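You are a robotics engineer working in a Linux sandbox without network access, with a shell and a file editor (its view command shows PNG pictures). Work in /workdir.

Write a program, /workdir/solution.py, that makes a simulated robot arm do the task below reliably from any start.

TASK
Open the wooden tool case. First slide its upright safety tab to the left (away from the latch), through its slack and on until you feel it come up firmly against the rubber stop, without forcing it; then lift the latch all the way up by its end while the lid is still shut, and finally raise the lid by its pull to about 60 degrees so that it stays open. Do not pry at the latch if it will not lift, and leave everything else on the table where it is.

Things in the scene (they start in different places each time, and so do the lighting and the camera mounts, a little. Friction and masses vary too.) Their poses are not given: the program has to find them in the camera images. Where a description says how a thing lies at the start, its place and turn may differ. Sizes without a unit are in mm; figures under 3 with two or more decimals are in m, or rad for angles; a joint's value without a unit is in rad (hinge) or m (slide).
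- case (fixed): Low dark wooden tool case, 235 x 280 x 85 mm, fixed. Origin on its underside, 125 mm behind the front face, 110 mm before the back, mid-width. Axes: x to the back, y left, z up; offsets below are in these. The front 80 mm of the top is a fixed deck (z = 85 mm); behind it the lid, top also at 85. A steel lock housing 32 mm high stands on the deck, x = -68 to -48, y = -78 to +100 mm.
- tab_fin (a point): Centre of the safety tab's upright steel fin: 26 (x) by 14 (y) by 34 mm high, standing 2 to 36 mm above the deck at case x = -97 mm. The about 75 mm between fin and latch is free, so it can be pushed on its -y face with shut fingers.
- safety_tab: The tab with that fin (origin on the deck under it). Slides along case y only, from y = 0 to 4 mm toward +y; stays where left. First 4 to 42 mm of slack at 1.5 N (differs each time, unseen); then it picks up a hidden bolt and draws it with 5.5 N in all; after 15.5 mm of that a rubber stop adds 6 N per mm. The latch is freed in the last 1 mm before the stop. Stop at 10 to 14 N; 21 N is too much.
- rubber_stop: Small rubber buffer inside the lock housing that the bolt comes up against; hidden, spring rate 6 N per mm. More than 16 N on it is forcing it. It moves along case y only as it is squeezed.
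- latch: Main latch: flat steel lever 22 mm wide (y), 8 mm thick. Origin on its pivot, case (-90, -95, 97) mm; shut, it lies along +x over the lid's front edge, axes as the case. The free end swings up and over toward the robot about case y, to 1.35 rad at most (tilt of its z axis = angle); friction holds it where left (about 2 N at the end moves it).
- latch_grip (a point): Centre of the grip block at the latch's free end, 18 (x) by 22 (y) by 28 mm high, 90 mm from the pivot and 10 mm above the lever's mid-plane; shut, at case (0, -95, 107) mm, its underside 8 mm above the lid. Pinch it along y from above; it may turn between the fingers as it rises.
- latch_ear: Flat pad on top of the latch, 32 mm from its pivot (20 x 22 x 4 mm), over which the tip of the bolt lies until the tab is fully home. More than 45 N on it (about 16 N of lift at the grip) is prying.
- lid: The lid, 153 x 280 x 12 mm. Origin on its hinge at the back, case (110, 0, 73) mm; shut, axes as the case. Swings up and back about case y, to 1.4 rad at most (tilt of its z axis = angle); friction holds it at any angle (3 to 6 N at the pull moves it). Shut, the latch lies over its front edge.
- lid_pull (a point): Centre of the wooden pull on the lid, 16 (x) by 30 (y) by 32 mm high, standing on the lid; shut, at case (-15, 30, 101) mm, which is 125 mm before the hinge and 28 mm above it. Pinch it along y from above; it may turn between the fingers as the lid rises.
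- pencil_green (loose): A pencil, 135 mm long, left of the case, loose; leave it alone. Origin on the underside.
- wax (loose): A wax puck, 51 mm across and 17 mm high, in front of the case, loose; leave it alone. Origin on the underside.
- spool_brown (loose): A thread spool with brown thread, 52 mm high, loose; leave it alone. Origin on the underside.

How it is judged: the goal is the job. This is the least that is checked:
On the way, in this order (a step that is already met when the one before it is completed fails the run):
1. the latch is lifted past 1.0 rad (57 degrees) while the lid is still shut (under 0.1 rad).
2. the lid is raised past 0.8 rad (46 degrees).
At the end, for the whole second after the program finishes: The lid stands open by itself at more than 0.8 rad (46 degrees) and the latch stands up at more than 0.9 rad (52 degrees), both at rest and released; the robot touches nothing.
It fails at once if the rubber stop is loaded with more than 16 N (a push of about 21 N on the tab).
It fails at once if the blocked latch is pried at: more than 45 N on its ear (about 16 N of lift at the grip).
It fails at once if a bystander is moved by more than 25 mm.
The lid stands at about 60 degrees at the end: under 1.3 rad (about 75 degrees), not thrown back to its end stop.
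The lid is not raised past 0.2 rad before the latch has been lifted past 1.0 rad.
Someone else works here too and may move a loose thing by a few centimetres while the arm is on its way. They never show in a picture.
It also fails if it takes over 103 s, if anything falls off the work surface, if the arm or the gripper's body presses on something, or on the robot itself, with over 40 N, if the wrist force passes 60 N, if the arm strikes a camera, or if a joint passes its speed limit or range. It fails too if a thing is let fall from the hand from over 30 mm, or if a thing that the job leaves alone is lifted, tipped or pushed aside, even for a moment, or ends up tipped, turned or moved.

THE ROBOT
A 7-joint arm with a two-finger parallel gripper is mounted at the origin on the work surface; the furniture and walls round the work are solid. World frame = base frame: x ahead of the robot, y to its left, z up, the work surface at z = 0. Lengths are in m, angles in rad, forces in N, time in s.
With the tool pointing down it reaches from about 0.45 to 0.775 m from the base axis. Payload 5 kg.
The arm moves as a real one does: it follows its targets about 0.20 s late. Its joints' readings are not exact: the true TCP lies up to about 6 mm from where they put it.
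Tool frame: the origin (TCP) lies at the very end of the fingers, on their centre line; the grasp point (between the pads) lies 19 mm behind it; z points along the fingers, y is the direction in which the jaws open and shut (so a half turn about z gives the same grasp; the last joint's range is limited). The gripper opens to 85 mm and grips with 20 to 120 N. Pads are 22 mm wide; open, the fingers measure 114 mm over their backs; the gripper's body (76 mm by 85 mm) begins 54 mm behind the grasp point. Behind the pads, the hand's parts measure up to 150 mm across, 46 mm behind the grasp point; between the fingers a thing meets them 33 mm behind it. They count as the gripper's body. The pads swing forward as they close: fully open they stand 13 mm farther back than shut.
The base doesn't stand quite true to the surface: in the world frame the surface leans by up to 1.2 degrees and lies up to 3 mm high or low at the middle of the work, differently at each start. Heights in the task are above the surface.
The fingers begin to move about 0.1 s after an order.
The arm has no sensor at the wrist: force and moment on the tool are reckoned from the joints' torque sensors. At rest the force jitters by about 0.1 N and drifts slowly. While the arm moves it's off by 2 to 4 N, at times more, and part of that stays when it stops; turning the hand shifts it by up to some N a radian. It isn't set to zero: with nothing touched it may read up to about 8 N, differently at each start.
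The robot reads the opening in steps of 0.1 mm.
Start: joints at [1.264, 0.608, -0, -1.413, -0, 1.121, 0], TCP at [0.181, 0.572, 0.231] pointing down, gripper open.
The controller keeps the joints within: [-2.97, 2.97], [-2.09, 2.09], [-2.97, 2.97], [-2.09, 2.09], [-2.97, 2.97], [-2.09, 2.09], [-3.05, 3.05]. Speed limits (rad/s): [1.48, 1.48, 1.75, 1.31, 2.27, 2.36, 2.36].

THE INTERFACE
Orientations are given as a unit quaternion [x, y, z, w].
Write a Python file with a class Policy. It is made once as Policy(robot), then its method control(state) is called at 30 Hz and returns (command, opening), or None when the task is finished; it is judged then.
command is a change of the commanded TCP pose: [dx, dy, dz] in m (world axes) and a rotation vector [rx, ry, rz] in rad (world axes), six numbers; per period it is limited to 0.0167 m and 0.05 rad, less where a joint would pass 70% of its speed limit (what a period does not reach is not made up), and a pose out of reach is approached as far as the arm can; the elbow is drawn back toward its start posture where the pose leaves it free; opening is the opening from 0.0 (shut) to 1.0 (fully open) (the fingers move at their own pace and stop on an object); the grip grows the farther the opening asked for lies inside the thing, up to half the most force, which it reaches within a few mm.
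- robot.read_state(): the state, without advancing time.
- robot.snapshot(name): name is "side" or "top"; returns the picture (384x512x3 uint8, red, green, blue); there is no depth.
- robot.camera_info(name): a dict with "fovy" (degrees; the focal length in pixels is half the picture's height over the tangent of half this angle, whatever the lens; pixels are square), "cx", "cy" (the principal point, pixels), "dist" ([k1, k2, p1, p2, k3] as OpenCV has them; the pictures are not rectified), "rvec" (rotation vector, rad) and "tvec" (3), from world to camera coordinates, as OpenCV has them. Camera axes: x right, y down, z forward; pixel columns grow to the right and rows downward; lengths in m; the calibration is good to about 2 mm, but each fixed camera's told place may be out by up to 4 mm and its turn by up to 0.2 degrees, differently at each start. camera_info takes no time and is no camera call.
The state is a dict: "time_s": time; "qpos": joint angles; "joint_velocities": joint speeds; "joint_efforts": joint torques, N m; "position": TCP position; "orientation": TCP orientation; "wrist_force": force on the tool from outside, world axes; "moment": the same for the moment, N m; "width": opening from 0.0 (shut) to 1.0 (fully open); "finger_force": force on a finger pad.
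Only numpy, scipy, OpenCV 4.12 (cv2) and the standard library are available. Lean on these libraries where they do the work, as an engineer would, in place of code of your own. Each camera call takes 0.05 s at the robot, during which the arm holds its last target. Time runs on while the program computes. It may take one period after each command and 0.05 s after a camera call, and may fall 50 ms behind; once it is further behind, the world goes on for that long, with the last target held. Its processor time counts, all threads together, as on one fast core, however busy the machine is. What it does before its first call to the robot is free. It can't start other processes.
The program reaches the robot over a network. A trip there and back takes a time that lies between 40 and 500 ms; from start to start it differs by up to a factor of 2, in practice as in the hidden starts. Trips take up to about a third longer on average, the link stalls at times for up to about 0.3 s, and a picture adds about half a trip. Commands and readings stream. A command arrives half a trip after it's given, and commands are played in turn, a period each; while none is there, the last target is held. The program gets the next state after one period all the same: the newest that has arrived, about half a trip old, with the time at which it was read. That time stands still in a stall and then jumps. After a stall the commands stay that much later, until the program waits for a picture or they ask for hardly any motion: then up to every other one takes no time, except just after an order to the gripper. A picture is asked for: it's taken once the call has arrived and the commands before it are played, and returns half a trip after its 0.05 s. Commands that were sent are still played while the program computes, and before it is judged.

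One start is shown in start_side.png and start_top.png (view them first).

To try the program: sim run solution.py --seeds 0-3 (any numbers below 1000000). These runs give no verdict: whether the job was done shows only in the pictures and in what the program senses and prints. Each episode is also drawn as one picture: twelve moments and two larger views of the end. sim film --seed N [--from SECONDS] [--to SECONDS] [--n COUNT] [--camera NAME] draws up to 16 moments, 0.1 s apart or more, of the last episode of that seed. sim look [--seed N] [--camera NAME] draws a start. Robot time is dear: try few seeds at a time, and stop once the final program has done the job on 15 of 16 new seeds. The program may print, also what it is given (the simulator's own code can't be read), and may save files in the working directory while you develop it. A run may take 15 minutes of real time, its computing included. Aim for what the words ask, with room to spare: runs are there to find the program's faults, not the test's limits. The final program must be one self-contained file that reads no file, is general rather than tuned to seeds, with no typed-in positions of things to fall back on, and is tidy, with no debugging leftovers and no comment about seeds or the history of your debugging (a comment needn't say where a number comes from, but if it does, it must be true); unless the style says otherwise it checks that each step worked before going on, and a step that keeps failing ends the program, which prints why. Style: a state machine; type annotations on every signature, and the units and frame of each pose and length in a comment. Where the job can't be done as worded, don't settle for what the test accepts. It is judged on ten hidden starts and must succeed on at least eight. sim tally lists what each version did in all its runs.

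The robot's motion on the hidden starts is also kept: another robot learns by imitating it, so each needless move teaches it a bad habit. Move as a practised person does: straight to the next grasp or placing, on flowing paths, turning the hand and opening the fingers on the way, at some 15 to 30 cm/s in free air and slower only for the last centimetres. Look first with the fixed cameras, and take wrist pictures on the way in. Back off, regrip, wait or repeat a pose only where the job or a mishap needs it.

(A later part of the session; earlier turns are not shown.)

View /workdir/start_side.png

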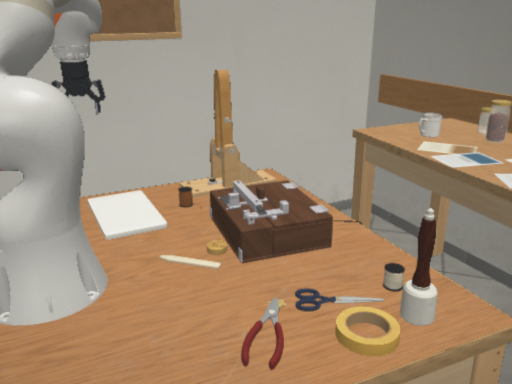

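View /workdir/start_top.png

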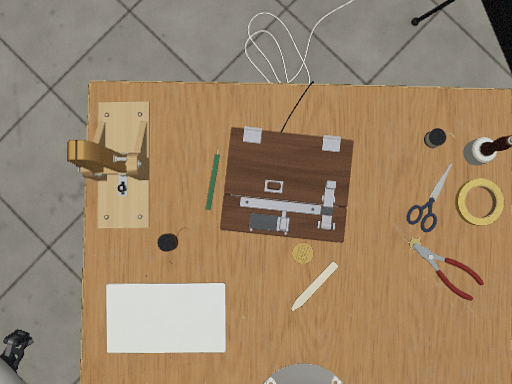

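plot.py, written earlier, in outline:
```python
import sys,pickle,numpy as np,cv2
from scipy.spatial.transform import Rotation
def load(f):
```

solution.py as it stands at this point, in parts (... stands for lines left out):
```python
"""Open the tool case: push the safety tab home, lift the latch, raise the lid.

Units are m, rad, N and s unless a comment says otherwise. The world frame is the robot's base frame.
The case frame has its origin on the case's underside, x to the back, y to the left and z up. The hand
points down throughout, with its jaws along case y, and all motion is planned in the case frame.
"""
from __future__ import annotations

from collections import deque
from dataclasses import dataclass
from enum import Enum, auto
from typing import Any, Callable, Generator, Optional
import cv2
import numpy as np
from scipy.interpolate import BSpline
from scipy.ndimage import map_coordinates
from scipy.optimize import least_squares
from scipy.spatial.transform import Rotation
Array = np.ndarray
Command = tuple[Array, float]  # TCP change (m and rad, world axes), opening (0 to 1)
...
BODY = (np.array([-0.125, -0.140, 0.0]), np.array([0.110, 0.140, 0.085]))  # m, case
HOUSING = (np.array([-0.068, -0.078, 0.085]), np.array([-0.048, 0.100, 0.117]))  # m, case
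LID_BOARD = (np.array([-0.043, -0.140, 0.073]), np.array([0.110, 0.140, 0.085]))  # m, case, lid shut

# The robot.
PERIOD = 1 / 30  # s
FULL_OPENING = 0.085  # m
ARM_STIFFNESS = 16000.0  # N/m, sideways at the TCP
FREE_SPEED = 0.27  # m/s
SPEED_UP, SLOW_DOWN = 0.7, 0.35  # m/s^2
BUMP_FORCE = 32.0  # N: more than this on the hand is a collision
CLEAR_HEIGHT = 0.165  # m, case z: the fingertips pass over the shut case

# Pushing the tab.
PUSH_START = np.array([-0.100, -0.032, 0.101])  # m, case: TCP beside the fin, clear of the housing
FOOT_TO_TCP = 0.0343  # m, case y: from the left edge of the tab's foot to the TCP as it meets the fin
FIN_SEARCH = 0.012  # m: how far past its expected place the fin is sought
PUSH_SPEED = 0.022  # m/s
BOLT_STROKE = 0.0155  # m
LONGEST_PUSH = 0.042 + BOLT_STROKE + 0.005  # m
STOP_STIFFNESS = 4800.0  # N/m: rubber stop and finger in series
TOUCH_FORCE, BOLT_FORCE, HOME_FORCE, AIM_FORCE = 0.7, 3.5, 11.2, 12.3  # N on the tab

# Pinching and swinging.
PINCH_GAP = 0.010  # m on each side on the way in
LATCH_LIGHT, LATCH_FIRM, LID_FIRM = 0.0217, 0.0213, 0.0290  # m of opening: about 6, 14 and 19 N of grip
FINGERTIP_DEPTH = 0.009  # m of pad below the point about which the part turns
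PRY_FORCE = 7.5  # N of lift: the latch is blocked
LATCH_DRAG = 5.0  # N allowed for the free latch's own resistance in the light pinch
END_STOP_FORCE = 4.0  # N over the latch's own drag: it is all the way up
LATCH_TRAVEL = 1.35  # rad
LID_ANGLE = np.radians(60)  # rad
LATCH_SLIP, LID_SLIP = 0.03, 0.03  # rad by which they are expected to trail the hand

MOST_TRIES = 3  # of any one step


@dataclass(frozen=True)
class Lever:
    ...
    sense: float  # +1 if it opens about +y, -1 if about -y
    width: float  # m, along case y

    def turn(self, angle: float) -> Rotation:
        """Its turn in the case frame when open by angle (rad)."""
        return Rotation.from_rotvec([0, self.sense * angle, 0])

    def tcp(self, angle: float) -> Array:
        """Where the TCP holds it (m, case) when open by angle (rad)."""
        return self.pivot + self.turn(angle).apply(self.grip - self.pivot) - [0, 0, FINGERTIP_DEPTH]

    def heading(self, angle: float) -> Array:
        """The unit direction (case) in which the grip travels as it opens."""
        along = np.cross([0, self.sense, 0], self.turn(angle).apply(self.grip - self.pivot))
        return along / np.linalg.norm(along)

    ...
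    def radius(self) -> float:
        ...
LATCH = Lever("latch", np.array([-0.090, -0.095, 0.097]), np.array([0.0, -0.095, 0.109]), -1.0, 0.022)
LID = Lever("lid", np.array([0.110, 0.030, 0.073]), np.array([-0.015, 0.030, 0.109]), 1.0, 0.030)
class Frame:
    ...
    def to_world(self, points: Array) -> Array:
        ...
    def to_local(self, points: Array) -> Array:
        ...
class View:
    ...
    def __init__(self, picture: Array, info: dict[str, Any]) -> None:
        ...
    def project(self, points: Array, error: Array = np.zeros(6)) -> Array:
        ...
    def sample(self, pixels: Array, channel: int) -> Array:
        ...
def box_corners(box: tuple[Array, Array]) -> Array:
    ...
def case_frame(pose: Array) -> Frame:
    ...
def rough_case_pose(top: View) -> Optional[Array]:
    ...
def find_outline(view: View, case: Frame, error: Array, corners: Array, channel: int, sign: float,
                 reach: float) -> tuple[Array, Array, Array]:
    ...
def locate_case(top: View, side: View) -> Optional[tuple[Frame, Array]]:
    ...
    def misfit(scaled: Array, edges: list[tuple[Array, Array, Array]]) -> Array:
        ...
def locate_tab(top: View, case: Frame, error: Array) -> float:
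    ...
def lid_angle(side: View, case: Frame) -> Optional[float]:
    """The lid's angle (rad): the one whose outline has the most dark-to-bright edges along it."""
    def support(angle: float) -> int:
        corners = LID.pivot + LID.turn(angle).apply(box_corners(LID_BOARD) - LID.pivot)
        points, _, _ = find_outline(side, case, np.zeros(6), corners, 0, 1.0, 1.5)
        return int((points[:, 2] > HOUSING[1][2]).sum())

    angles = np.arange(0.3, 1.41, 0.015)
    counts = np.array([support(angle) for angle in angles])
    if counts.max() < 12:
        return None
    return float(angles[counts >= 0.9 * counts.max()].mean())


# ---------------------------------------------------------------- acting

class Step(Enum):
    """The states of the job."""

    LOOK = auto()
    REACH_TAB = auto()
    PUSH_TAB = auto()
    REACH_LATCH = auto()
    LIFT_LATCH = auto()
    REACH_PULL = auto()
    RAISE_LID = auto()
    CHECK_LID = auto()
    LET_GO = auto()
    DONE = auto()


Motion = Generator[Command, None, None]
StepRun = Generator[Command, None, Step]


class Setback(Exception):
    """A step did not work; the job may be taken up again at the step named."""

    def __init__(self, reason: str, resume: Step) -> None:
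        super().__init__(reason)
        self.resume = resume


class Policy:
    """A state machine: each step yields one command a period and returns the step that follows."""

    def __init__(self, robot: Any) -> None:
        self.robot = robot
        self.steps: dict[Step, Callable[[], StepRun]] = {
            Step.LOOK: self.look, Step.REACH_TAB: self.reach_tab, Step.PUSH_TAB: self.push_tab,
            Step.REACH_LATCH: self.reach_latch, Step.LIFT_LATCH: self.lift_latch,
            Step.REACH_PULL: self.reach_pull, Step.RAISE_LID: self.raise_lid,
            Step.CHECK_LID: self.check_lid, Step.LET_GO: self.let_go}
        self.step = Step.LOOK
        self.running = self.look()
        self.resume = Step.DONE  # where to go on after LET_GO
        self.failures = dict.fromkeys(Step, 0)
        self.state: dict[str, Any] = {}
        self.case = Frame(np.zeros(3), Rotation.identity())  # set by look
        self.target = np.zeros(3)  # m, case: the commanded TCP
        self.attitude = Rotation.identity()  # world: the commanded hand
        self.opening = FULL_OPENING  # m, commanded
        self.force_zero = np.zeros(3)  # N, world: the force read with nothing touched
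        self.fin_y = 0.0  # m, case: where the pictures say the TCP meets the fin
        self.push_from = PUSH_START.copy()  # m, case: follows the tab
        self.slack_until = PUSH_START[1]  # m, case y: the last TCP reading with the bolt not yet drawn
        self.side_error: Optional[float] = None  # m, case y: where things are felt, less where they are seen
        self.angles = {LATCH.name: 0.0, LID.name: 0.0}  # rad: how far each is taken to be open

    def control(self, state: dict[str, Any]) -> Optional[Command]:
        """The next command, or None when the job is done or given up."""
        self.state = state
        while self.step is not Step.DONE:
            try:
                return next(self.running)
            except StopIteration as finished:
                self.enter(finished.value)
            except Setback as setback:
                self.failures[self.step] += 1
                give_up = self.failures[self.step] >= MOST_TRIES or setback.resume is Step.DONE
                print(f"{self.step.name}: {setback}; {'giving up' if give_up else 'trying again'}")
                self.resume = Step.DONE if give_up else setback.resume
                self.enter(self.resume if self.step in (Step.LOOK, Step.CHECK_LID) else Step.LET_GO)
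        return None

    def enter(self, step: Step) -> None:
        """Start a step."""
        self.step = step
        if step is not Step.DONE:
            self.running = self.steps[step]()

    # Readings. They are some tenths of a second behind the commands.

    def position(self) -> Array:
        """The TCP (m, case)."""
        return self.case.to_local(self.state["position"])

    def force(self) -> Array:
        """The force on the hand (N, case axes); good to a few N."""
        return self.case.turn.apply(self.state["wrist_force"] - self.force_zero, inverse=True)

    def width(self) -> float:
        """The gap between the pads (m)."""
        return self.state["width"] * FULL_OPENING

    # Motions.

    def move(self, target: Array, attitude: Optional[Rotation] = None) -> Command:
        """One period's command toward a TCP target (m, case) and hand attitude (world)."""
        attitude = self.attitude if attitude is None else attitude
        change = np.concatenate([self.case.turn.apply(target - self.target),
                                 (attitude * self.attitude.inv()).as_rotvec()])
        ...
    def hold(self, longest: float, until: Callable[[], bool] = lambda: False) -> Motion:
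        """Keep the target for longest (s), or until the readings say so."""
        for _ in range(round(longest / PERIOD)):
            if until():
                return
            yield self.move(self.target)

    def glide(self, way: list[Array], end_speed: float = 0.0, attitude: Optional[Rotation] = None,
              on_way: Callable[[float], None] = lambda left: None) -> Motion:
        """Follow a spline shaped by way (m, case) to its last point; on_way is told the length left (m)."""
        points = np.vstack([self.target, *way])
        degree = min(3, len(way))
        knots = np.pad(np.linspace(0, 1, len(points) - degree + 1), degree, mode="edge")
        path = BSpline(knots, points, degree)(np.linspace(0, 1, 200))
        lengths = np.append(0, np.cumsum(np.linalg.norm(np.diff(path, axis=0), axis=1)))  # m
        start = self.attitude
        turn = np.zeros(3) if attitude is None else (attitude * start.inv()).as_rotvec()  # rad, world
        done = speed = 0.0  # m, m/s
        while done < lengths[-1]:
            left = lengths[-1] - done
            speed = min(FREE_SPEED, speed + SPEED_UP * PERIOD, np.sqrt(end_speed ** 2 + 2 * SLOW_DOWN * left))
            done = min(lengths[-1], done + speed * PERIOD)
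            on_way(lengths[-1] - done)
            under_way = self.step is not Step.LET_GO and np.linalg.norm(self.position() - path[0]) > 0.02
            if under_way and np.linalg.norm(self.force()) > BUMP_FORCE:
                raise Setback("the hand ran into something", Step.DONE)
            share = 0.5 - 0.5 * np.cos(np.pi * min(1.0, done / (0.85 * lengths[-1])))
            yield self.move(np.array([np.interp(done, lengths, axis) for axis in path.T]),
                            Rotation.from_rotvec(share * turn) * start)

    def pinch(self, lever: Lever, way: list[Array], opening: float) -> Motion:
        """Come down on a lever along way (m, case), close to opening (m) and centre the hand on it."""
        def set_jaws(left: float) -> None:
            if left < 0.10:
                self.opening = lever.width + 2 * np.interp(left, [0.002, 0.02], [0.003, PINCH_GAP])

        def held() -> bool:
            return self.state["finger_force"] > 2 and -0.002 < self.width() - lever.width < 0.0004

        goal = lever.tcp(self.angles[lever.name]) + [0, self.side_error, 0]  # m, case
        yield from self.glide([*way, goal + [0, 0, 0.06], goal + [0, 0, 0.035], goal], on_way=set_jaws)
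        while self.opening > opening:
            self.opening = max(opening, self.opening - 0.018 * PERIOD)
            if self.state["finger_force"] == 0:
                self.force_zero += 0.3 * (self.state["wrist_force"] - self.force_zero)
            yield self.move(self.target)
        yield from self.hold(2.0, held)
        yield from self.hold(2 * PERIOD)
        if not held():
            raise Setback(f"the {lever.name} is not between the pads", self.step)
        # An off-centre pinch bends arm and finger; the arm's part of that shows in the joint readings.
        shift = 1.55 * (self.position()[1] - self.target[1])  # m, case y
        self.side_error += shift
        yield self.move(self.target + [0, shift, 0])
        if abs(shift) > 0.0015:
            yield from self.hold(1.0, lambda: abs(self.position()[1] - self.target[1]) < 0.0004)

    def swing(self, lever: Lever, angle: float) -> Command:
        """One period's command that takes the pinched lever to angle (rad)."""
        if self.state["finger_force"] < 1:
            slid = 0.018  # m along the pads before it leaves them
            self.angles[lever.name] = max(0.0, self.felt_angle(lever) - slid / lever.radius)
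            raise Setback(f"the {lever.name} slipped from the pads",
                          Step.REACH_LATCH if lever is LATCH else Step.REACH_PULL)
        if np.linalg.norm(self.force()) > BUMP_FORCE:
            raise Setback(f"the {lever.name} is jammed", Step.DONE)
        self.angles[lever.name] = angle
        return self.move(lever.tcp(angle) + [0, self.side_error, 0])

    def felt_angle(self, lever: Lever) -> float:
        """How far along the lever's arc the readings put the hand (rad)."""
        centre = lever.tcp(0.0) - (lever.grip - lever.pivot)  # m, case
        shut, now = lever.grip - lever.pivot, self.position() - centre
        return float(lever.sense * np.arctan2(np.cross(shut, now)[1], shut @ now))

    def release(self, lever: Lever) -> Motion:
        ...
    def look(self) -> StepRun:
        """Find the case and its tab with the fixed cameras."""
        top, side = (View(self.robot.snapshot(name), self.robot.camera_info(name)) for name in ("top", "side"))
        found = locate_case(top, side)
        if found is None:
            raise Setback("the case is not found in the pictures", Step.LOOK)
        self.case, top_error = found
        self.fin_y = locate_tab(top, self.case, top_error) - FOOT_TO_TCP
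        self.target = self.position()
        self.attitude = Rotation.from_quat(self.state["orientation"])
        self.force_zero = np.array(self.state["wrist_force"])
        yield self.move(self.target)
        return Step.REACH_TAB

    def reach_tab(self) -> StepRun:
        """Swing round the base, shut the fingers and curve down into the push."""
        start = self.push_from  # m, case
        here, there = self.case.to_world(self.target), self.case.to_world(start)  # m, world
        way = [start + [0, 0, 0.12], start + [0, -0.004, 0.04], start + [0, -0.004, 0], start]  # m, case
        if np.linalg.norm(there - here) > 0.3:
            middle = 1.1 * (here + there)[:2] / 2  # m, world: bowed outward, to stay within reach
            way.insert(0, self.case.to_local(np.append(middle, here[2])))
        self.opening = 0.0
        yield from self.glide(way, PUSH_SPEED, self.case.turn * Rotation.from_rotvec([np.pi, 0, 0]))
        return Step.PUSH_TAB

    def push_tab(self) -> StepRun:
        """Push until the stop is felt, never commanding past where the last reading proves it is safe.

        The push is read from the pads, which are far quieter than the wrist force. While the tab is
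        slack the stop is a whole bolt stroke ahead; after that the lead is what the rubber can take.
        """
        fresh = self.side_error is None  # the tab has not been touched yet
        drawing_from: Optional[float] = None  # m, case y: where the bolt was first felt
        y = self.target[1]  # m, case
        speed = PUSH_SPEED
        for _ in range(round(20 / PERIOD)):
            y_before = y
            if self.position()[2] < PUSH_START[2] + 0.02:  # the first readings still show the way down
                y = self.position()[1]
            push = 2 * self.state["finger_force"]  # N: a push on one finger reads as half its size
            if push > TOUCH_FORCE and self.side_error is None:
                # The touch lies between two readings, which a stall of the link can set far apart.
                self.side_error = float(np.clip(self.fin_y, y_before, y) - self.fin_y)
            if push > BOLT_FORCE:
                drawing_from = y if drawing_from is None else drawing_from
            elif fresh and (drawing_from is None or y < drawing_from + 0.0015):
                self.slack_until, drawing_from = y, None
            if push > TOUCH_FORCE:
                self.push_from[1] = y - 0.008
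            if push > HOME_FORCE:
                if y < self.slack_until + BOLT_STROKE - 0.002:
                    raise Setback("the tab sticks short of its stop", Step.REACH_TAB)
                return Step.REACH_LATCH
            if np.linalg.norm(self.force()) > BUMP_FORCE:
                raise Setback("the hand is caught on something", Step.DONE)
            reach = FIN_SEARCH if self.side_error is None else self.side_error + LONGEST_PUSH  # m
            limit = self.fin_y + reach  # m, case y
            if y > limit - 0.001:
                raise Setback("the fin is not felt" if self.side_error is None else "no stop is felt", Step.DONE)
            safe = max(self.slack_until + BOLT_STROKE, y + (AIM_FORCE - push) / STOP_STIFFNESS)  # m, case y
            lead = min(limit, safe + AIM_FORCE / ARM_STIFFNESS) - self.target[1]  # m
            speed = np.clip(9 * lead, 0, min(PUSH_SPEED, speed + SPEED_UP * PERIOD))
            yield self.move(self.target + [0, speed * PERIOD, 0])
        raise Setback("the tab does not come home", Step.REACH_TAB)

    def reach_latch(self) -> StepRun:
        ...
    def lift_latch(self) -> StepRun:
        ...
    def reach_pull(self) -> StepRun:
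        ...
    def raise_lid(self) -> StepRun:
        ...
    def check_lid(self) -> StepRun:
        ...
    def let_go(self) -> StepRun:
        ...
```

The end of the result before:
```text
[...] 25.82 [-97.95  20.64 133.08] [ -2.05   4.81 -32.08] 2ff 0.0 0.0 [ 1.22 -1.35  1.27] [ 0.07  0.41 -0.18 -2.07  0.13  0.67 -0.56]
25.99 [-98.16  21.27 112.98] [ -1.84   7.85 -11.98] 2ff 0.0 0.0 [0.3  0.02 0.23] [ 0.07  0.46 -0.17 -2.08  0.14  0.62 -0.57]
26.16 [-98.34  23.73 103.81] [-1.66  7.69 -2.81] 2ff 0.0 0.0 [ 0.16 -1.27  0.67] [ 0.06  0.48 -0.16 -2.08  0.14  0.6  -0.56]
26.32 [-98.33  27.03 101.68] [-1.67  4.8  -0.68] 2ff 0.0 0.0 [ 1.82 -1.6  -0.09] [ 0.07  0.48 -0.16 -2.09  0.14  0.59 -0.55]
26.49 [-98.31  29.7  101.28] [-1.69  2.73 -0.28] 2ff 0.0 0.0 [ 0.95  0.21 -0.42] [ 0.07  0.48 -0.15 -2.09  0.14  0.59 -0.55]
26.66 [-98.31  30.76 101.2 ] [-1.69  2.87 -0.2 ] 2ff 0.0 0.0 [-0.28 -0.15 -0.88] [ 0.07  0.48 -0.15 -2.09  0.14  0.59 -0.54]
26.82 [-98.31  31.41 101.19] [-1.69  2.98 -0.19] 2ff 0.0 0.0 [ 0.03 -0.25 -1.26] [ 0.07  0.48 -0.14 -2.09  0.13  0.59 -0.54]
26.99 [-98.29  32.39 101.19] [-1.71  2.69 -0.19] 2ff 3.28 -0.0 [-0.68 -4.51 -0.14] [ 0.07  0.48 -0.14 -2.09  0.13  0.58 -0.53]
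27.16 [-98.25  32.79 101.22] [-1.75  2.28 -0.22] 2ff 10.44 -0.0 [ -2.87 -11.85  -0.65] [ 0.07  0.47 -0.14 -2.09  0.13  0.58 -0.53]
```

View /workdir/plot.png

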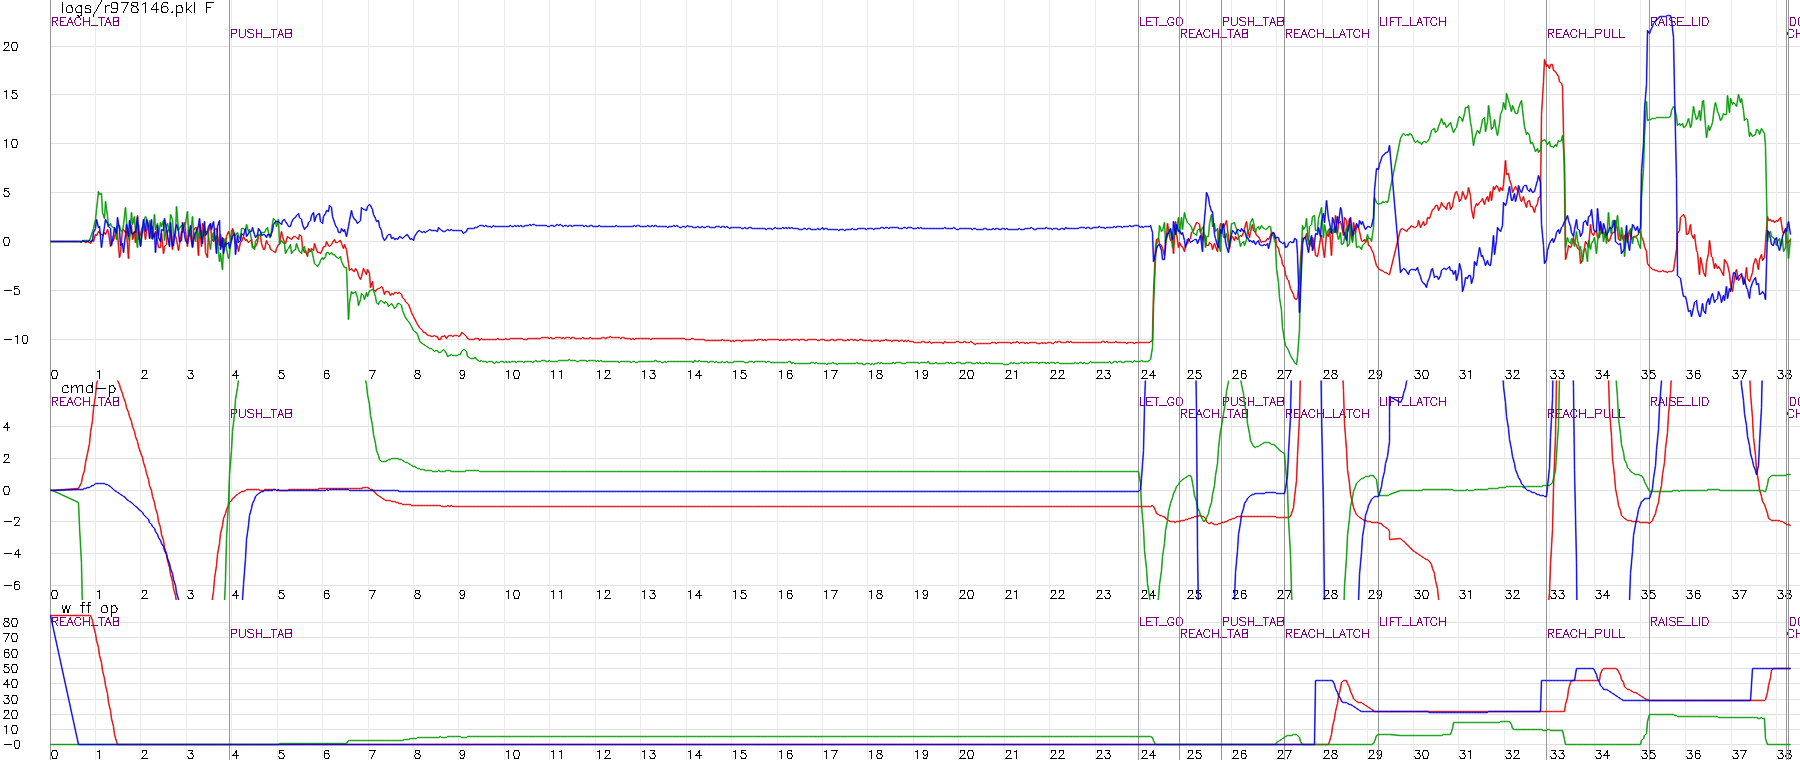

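```bash
cd /workdir; python3 - <<'E'
from plot import *
from solution import *
import glob
np.set_printoptions(precision=2,suppress=True,linewidth=200)
lim=np.array([1.48,1.48,1.75,1.31,2.27,2.36,2.36])
for f in glob.glob('logs/r*.pkl')+glob.glob('old/r*.pkl'):
    d=load(f);log,o,q=pickle.load(open(f,'rb'));s=abs(d['qd'])/lim;i=s.max(1).argmax()
    print(o,round(np.degrees(Rotation.from_quat(q).as_euler('ZYX')[0])),s.max(0),d['ph'][i],round(d['t'][i],1),{p[-5:]:round(float(d['q'][d['ph']==p,3].min()),2) for p in('REACH_TAB','PUSH_TAB','LIFT_LATCH')},'q4max %.2f'%d['q'][:,3].max())
def q4(c,p,lean):
    w=c.to_world(p+.3*np.array([np.sin(lean),0,np.cos(lean)]))-[0,0,.36]
    return np.arccos((w@w-.3364)/.336)
for x,y,yaw in((.53,.05,30),(.53,-.04,30),(.52,.0,32),(.53,0,-30),(.52,.1,-32),(.61,.11,0)):
    c=case_frame(np.array([x,y,0,np.radians(yaw),0,0]))
    print(x,y,yaw,[np.array([q4(c,p,l) for p in(np.array([-.1,-.035,.101]),np.array([-.1,.045,.101]),LATCH.tcp(1.5),LID.tcp(1.08))]) for l in(0,.2)])
E
```

```text
[ 0.51 -0.01 -0.  ] 21 [0.42 0.31 0.15 0.56 0.09 0.22 0.29] REACH_LATCH 28.2 {'H_TAB': -2.09, 'LATCH': -1.83} q4max -1.41
[ 0.58  0.06 -0.  ] 1 [0.38 0.26 0.14 0.47 0.06 0.19 0.21] REACH_LATCH 7.9 {'H_TAB': -1.87, 'LATCH': -1.8} q4max -1.14
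[ 0.55  0.09 -0.  ] 1 [0.36 0.26 0.14 0.37 0.08 0.18 0.22] REACH_LATCH 8.6 {'H_TAB': -1.96, 'LATCH': -1.9} q4max -1.25
[ 0.57  0.02 -0.  ] 7 [0.39 0.29 0.13 0.53 0.06 0.2  0.22] REACH_LATCH 8.4 {'H_TAB': -1.89, 'LATCH': -1.76} q4max -1.19
[ 0.57  0.11 -0.  ] -29 [0.36 0.38 0.18 0.48 0.06 0.18 0.33] REACH_PULL 15.5 {'H_TAB': -1.87, 'LATCH': -1.92} q4max -1.17
[ 0.55  0.06 -0.  ] 4 [0.38 0.25 0.15 0.41 0.09 0.18 0.24] REACH_LATCH 9.3 {'H_TAB': -1.98, 'LATCH': -1.89} q4max -1.30
[ 0.55  0.05 -0.  ] 3 [0.38 0.25 0.15 0.42 0.09 0.19 0.25] REACH_LATCH 8.9 {'H_TAB': -1.98, 'LATCH': -1.89} q4max -1.30
0.53 0.05 30 [array([1.94, 2.05, 1.78, 1.45]), array([1.79, 1.9 , 1.64, 1.24])]
0.53 -0.04 30 [array([1.9 , 2.05, 1.72, 1.49]), array([1.76, 1.91, 1.59, 1.3 ])]
0.52 0.0 32 [array([1.94, 2.09, 1.77, 1.52]), array([1.81, 1.94, 1.64, 1.33])]
0.53 0 -30 [array([2.04, 1.9 , 2.07, 1.39]), array([1.9 , 1.76, 1.92, 1.18])]
0.52 0.1 -32 [array([2.02, 1.83, 2.09, 1.41]), array([1.9 , 1.72, 1.97, 1.23])]
0.61 0.11 0 [array([1.78, 1.72, 1.74, 1.  ]), array([1.59, 1.53, 1.55, 0.66])]
```

```bash
cd /workdir; python3 - <<'E'
s=open('solution.py').read()
def rep(a,b,n=1):
    global s
    assert s.count(a)==n,a
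    s=s.replace(a,b)
rep('''points down throughout, with its jaws along case y, and all motion is planned in the case frame.''','''keeps one attitude at the case: pointing down, leaning a little if the case stands near the base, with
its jaws along case y. All motion is planned in the case frame.''')
rep("FREE_SPEED = 0.27  # m/s\n","SWING_SPEED, HOP_SPEED = 0.27, 0.20  # m/s: round the base, and from one part of the case to the next\n")
rep("SPEED_UP, SLOW","LEAN_BY_DISTANCE = ([0.48, 0.60], [0.28, 0.0])  # m from base axis to case, rad: keeps the elbow off its limit\nSPEED_UP, SLOW")
rep("PUSH_SPEED = 0.022  # m/s","PUSH_SPEED, CREEP_SPEED = 0.022, 0.0004  # m/s")
rep("np.clip(9 * lead, 0, min(","np.clip(9 * lead, CREEP_SPEED, min(")
rep('''"""Push until the stop is felt, never commanding past where the last reading proves it is safe.''','''"""Push until the stop is felt, slowing to a creep where the last reading no longer proves it safe.''')
rep('''    def tcp(self, angle: float) -> Array:
        """Where the TCP holds it (m, case) when open by angle (rad)."""
        return self.pivot + self.turn(angle).apply(self.grip - self.pivot) - [0, 0, FINGERTIP_DEPTH]
''','''    def grip_at(self, angle: float) -> Array:
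        """The grip (m, case) when open by angle (rad)."""
        return self.pivot + self.turn(angle).apply(self.grip - self.pivot)
''')
rep("self.turn(angle).apply(self.grip - self.pivot))\n        return along","self.grip_at(angle) - self.pivot)\n        return along")
rep("        self.opening = FULL_OPENING  # m, commanded\n","        self.hand = Rotation.identity()  # case: the hand's attitude for the job, set by look\n        self.opening = FULL_OPENING  # m, commanded\n")
rep("    # Motions.\n",'''    def grip_to_tcp(self) -> Array:
        """From a pinched grip to the TCP (m, case)."""
        return self.hand.apply([0, 0, FINGERTIP_DEPTH]) + [0, self.side_error, 0]

    # Motions.
''')
rep("lever.tcp(self.angles[lever.name]) + [0, self.side_error, 0]","lever.grip_at(self.angles[lever.name]) + self.grip_to_tcp()")
rep("lever.tcp(angle) + [0, self.side_error, 0]","lever.grip_at(angle) + self.grip_to_tcp()")
rep('''        centre = lever.tcp(0.0) - (lever.grip - lever.pivot)  # m, case
        shut, now = lever.grip - lever.pivot, self.position() - centre
''','''        shut, now = lever.grip - lever.pivot, self.position() - self.grip_to_tcp() - lever.pivot  # m, case
''')
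rep('''    def glide(self, way: list[Array], end_speed: float = 0.0, attitude: Optional[Rotation] = None,
              on_way: Callable[[float], None] = lambda left: None) -> Motion:
        """Follow a spline shaped by way (m, case) to its last point; on_way is told the length left (m)."""
''','''    def glide(self, way: list[Array], top_speed: float = HOP_SPEED, end_speed: float = 0.0,
              on_way: Callable[[float], None] = lambda left: None) -> Motion:
        """Follow a spline shaped by way (m, case) to its last point, turning the hand for the job.

        Speeds are in m/s; on_way is told the length left (m) each period.
        """
''')
rep("np.zeros(3) if attitude is None else (attitude * start.inv()).as_rotvec()","(self.case.turn * self.hand * start.inv()).as_rotvec()")
rep("min(FREE_SPEED,","min(top_speed,")
rep("self.glide(way, PUSH_SPEED, self.case.turn * Rotation.from_rotvec([np.pi, 0, 0]))","self.glide(way, SWING_SPEED, PUSH_SPEED)")
rep("        self.target = self.position()\n","""        lean = np.interp(np.linalg.norm(self.case.origin[:2]), *LEAN_BY_DISTANCE)  # rad, wrist away from the base
        self.hand = Rotation.from_euler("xy", [np.pi, lean])
        self.target = self.position()
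""")
open('solution.py','w').write(s)
E
awk 'length>120' solution.py; sed -i "s/print(k,'yaw/print(k,np.round(s.case.origin[:2],2),'q4 %.2f %.2f'%(min(l['qpos'][3] for l in s.log),max(l['qpos'][3] for l in s.log)),'yaw/" wrap.txt; cat solution.py wrap.txt > dev.py; rm logs/*; for k in 1003 1010 1000; do sim run dev.py --seeds $k | grep -v drawn; done; python3 plot.py logs/r*.pkl
```

View /workdir/plot.png

```text
seed 1003: ran (20.31 s, 0.13 s of it while the program computed)
  peaks (forces smoothed over 0.04 s; joint_speed as a share of its limit): {'wrist_N': 19.36, 'joint_speed': 0.46}
  printed:
    The case is open: the lid stands at 56 degrees.
    978146 [ 0.51 -0.01] q4 -1.94 -1.28 yaw 21 side [ 0.8  0.3 -0.1] push 12.2 arc 1.46
1 run
seed 1010: ran (20.32 s, 0.12 s of it while the program computed)
  peaks (forces smoothed over 0.04 s; joint_speed as a share of its limit): {'wrist_N': 18.88, 'joint_speed': 0.52}
  printed:
    The case is open: the lid stands at 58 degrees.
    1080524 [ 0.58 -0.02] q4 -1.90 -1.26 yaw 32 side [2.5 2.1 2. ] push 11.7 arc 1.45
1 run
seed 1000: ran (20.5 s, 0.06 s of it while the program computed)
  peaks (forces smoothed over 0.04 s; joint_speed as a share of its limit): {'wrist_N': 15.49, 'joint_speed': 0.36}
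  printed:
    The case is open: the lid stands at 57 degrees.
    1393194 [0.58 0.11] q4 -1.88 -1.09 yaw -17 side [0.4 1.8 1. ] push 11.8 arc 1.49
1 run
```

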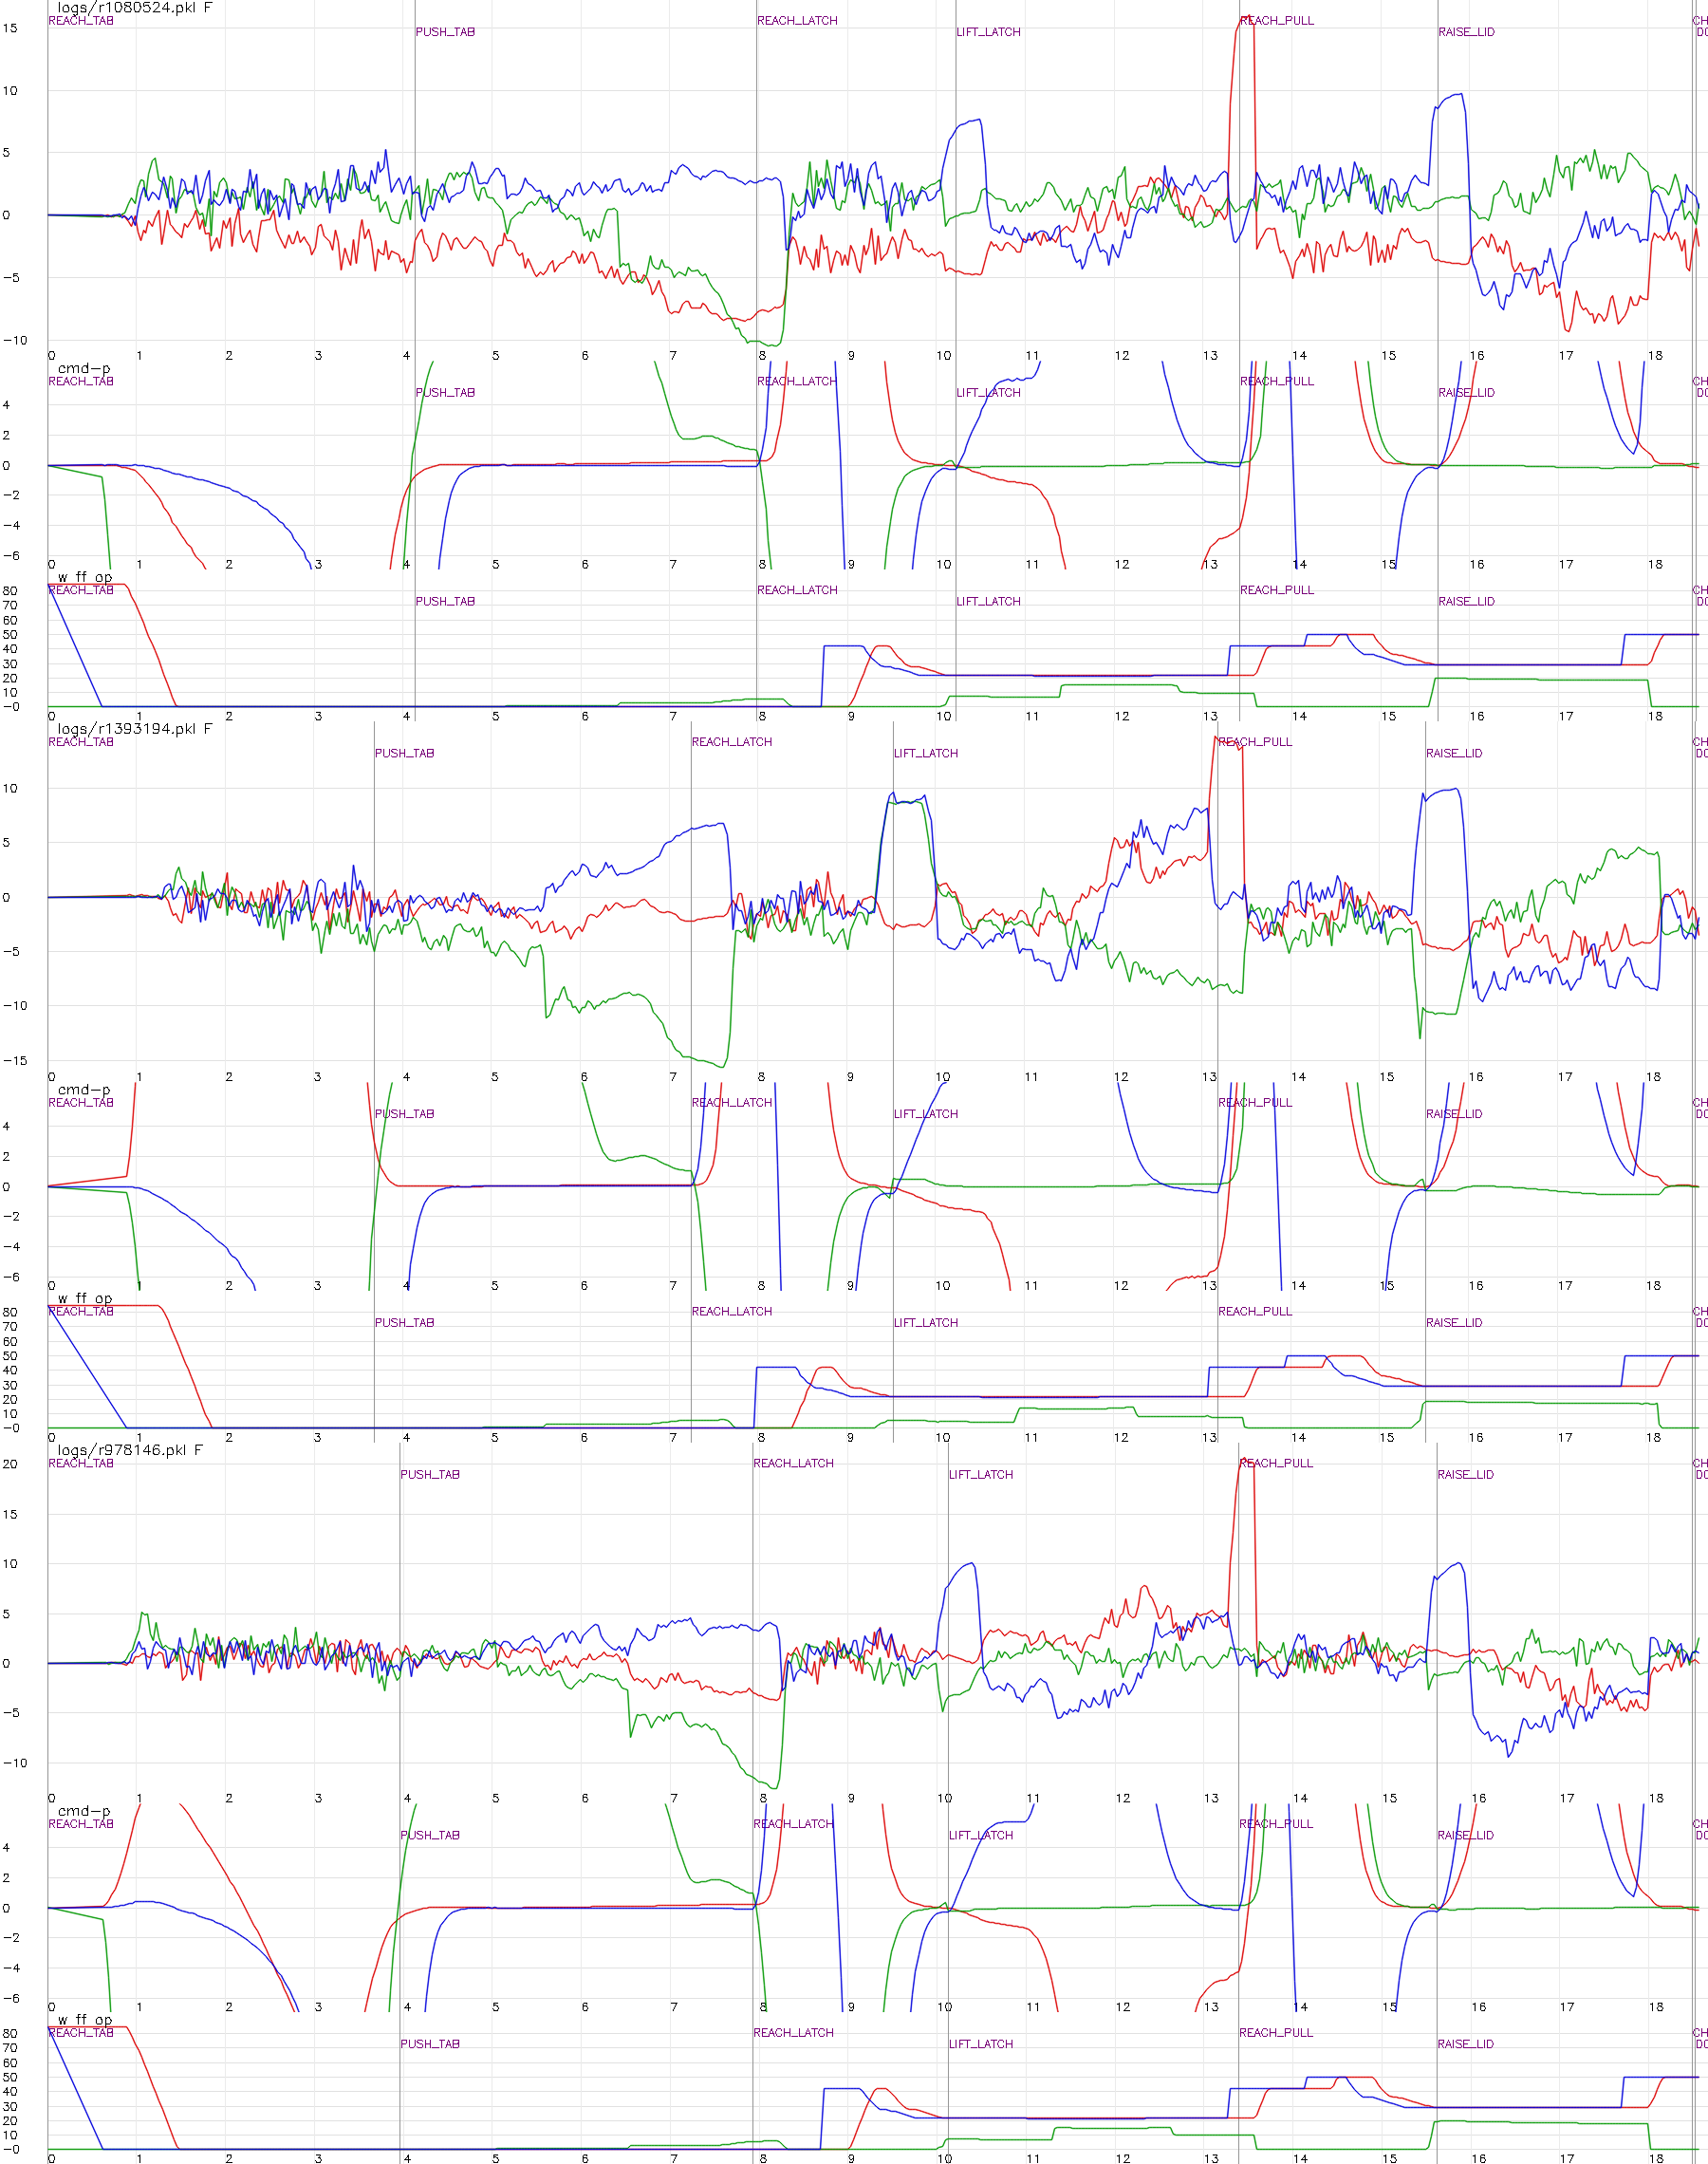

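```bash
cd /workdir; sed -i 's/LATCH_SLIP, LID_SLIP = 0.03, 0.03/LATCH_SLIP, LID_SLIP = 0.03, 0.06/' solution.py; sim run solution.py --seeds 2000-2015 | tee final.txt | grep -v -e drawn -e printed: | sed 's/(forces.*limit)//' | tr '\n' ' ' | sed 's/seed /\nseed /g'; echo; sim tally | tail -1; python3 - <<'E'
import cv2,re,numpy as np
fs=re.findall(r'picture: (\S+)',open('/workdir/final.txt').read());print(len(fs))
ims=[cv2.resize(cv2.imread(f)[675:,600:],(480,360)) for f in fs]
cv2.imwrite('/workdir/o.png',np.vstack([np.hstack(ims[i:i+4]) for i in range(0,len(ims),4)]))
E
grep -n -i -e seed -e debug -e 'open(' -e DBG solution.py
```

View /workdir/o.png

```text

seed 2000: ran (20.48 s, 0.1 s of it while the program computed)   peaks : {'wrist_N': 18.93, 'joint_speed': 0.39}     The case is open: the lid stands at 61 degrees. 
seed 2001: ran (23.11 s, 0.07 s of it while the program computed)   peaks : {'wrist_N': 14.76, 'joint_speed': 0.5}     The case is open: the lid stands at 62 degrees. 
seed 2002: ran (19.77 s, 0.08 s of it while the program computed)   peaks : {'wrist_N': 15.06, 'joint_speed': 0.37}     The case is open: the lid stands at 60 degrees. 
seed 2003: ran (20.75 s, 0.06 s of it while the program computed)   peaks : {'wrist_N': 14.72, 'joint_speed': 0.33}     The case is open: the lid stands at 61 degrees. 
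seed 2004: ran (20.08 s, 0.07 s of it while the program computed)   peaks : {'wrist_N': 21.4, 'joint_speed': 0.4}     The case is open: the lid stands at 61 degrees. 
seed 2005: ran (20.74 s, 0.08 s of it while the program computed)   peaks : {'wrist_N': 16.76, 'joint_speed': 0.47}     The case is open: the lid stands at 57 degrees. 
seed 2006: ran (19.73 s, 0.07 s of it while the program computed)   peaks : {'wrist_N': 16.87, 'joint_speed': 0.45}     The case is open: the lid stands at 60 degrees. 
seed 2007: ran (20.56 s, 0.08 s of it while the program computed)   peaks : {'wrist_N': 18.08, 'joint_speed': 0.49}     The case is open: the lid stands at 61 degrees. 
seed 2008: ran (21.21 s, 0.09 s of it while the program computed)   peaks : {'wrist_N': 16.64, 'joint_speed': 0.38}     The case is open: the lid stands at 60 degrees. 
seed 2009: ran (21.64 s, 0.07 s of it while the program computed)   peaks : {'wrist_N': 16.46, 'joint_speed': 0.36}     The case is open: the lid stands at 63 degrees. 
seed 2010: ran (20.09 s, 0.08 s of it while the program computed)   peaks : {'wrist_N': 14.28, 'joint_speed': 0.41}     The case is open: the lid stands at 61 degrees. 
seed 2011: ran (20.96 s, 0.1 s of it while the program computed)   peaks : {'wrist_N': 17.51, 'joint_speed': 0.38}     The case is open: the lid stands at 60 degrees. 
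seed 2012: ran (21.23 s, 0.11 s of it while the program computed)   peaks : {'wrist_N': 14.25, 'joint_speed': 0.37}     The case is open: the lid stands at 61 degrees. 
seed 2013: ran (20.48 s, 0.11 s of it while the program computed)   peaks : {'wrist_N': 18.12, 'joint_speed': 0.39}     The case is open: the lid stands at 62 degrees. 
seed 2014: ran (20.56 s, 0.09 s of it while the program computed)   peaks : {'wrist_N': 17.91, 'joint_speed': 0.36}     The case is open: the lid stands at 61 degrees. 
seed 2015: ran (19.72 s, 0.08 s of it while the program computed)   peaks : {'wrist_N': 18.14, 'joint_speed': 0.46}     The case is open: the lid stands at 61 degrees. 16 run 
version 12, solution.py as it stands: 16 runs, on seeds 2000-2015; peak wrist force 21 N, highest fall 0 mm, largest shift of a thing to be left alone 0 mm
16
```

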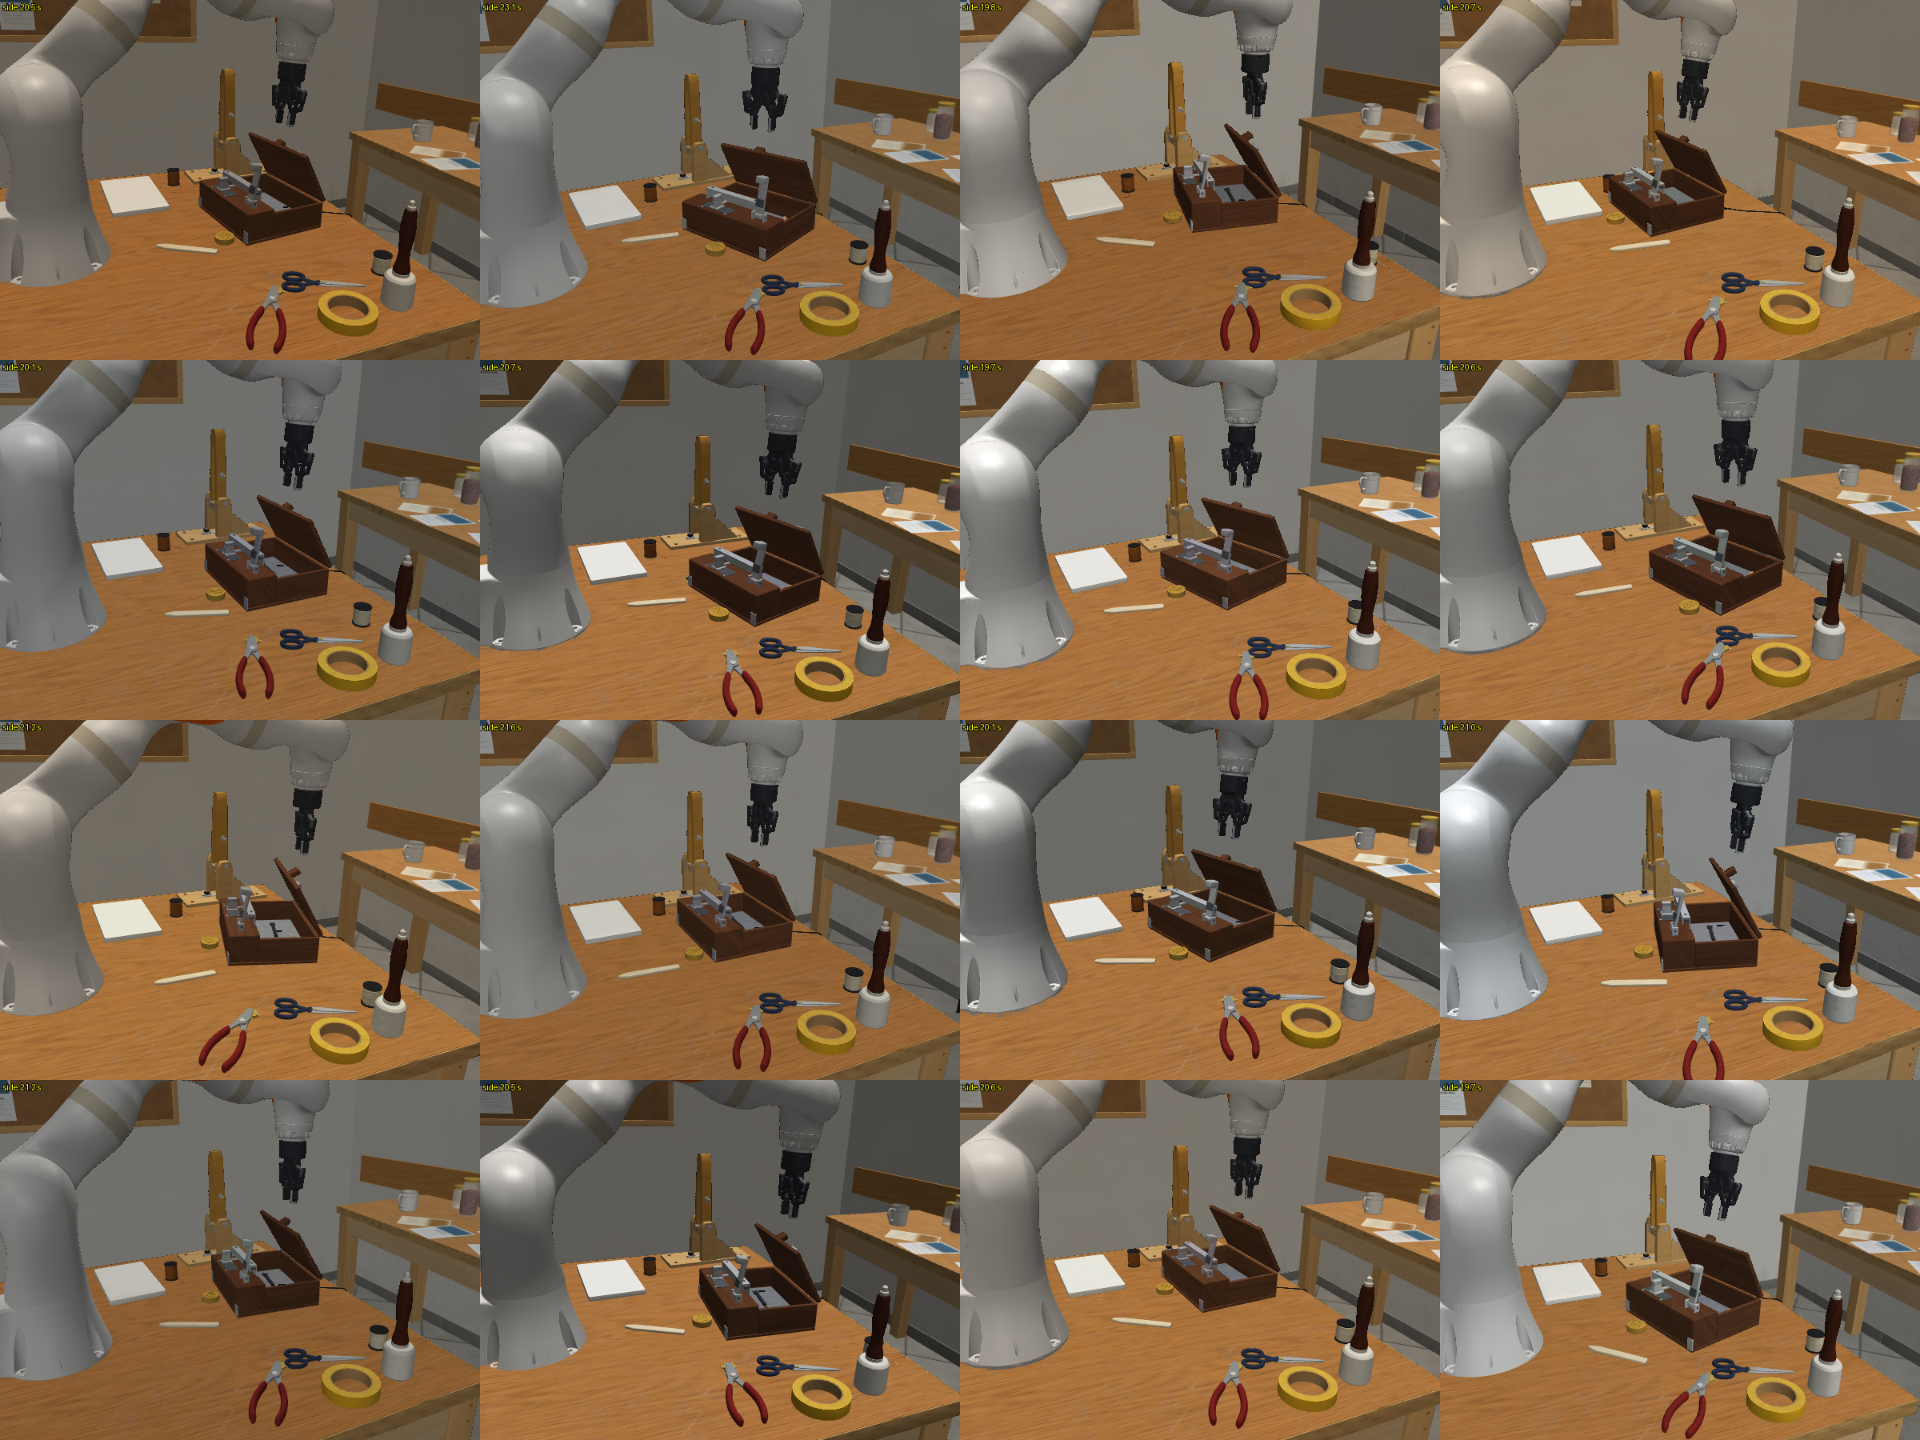

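```bash
cd /workdir; cat solution.py wrap.txt > dev.py; rm logs/*; sim run dev.py --seeds 2004 | grep -v drawn; python3 - <<'E'
from plot import *
import glob
f=glob.glob('logs/r*.pkl')[0];d=load(f);log,o,q=pickle.load(open(f,'rb'))
F=d['f']-Rotation.from_quat(q).apply(np.array([l['fz'] for l in log]),inverse=True);n=np.linalg.norm(F,axis=1);i=n.argmax()
print(d['ph'][i],d['p'][i].round(),F[i].round(1))
E
rm -rf old logs data __pycache__ dev.py fault.py exp.py probe.py vis.py t?.py tv.py plot.py wrap.txt final.txt o.png plot.png avg.png m_*.png z_*.png; ls
```

```text
seed 2004: ran (20.12 s, 0.13 s of it while the program computed)
  peaks (forces smoothed over 0.04 s; joint_speed as a share of its limit): {'wrist_N': 21.38, 'joint_speed': 0.4}
  printed:
    The case is open: the lid stands at 61 degrees.
    1070201 [0.56 0.01] q4 -1.89 -1.12 yaw 0 side [1.7 2.5 1.9] push 12.1 arc 1.47
1 run
REACH_PULL [-89. -93. 179.] [20.8 -3.1  2.4]
pics
solution.py
start_side.png
start_top.png
```

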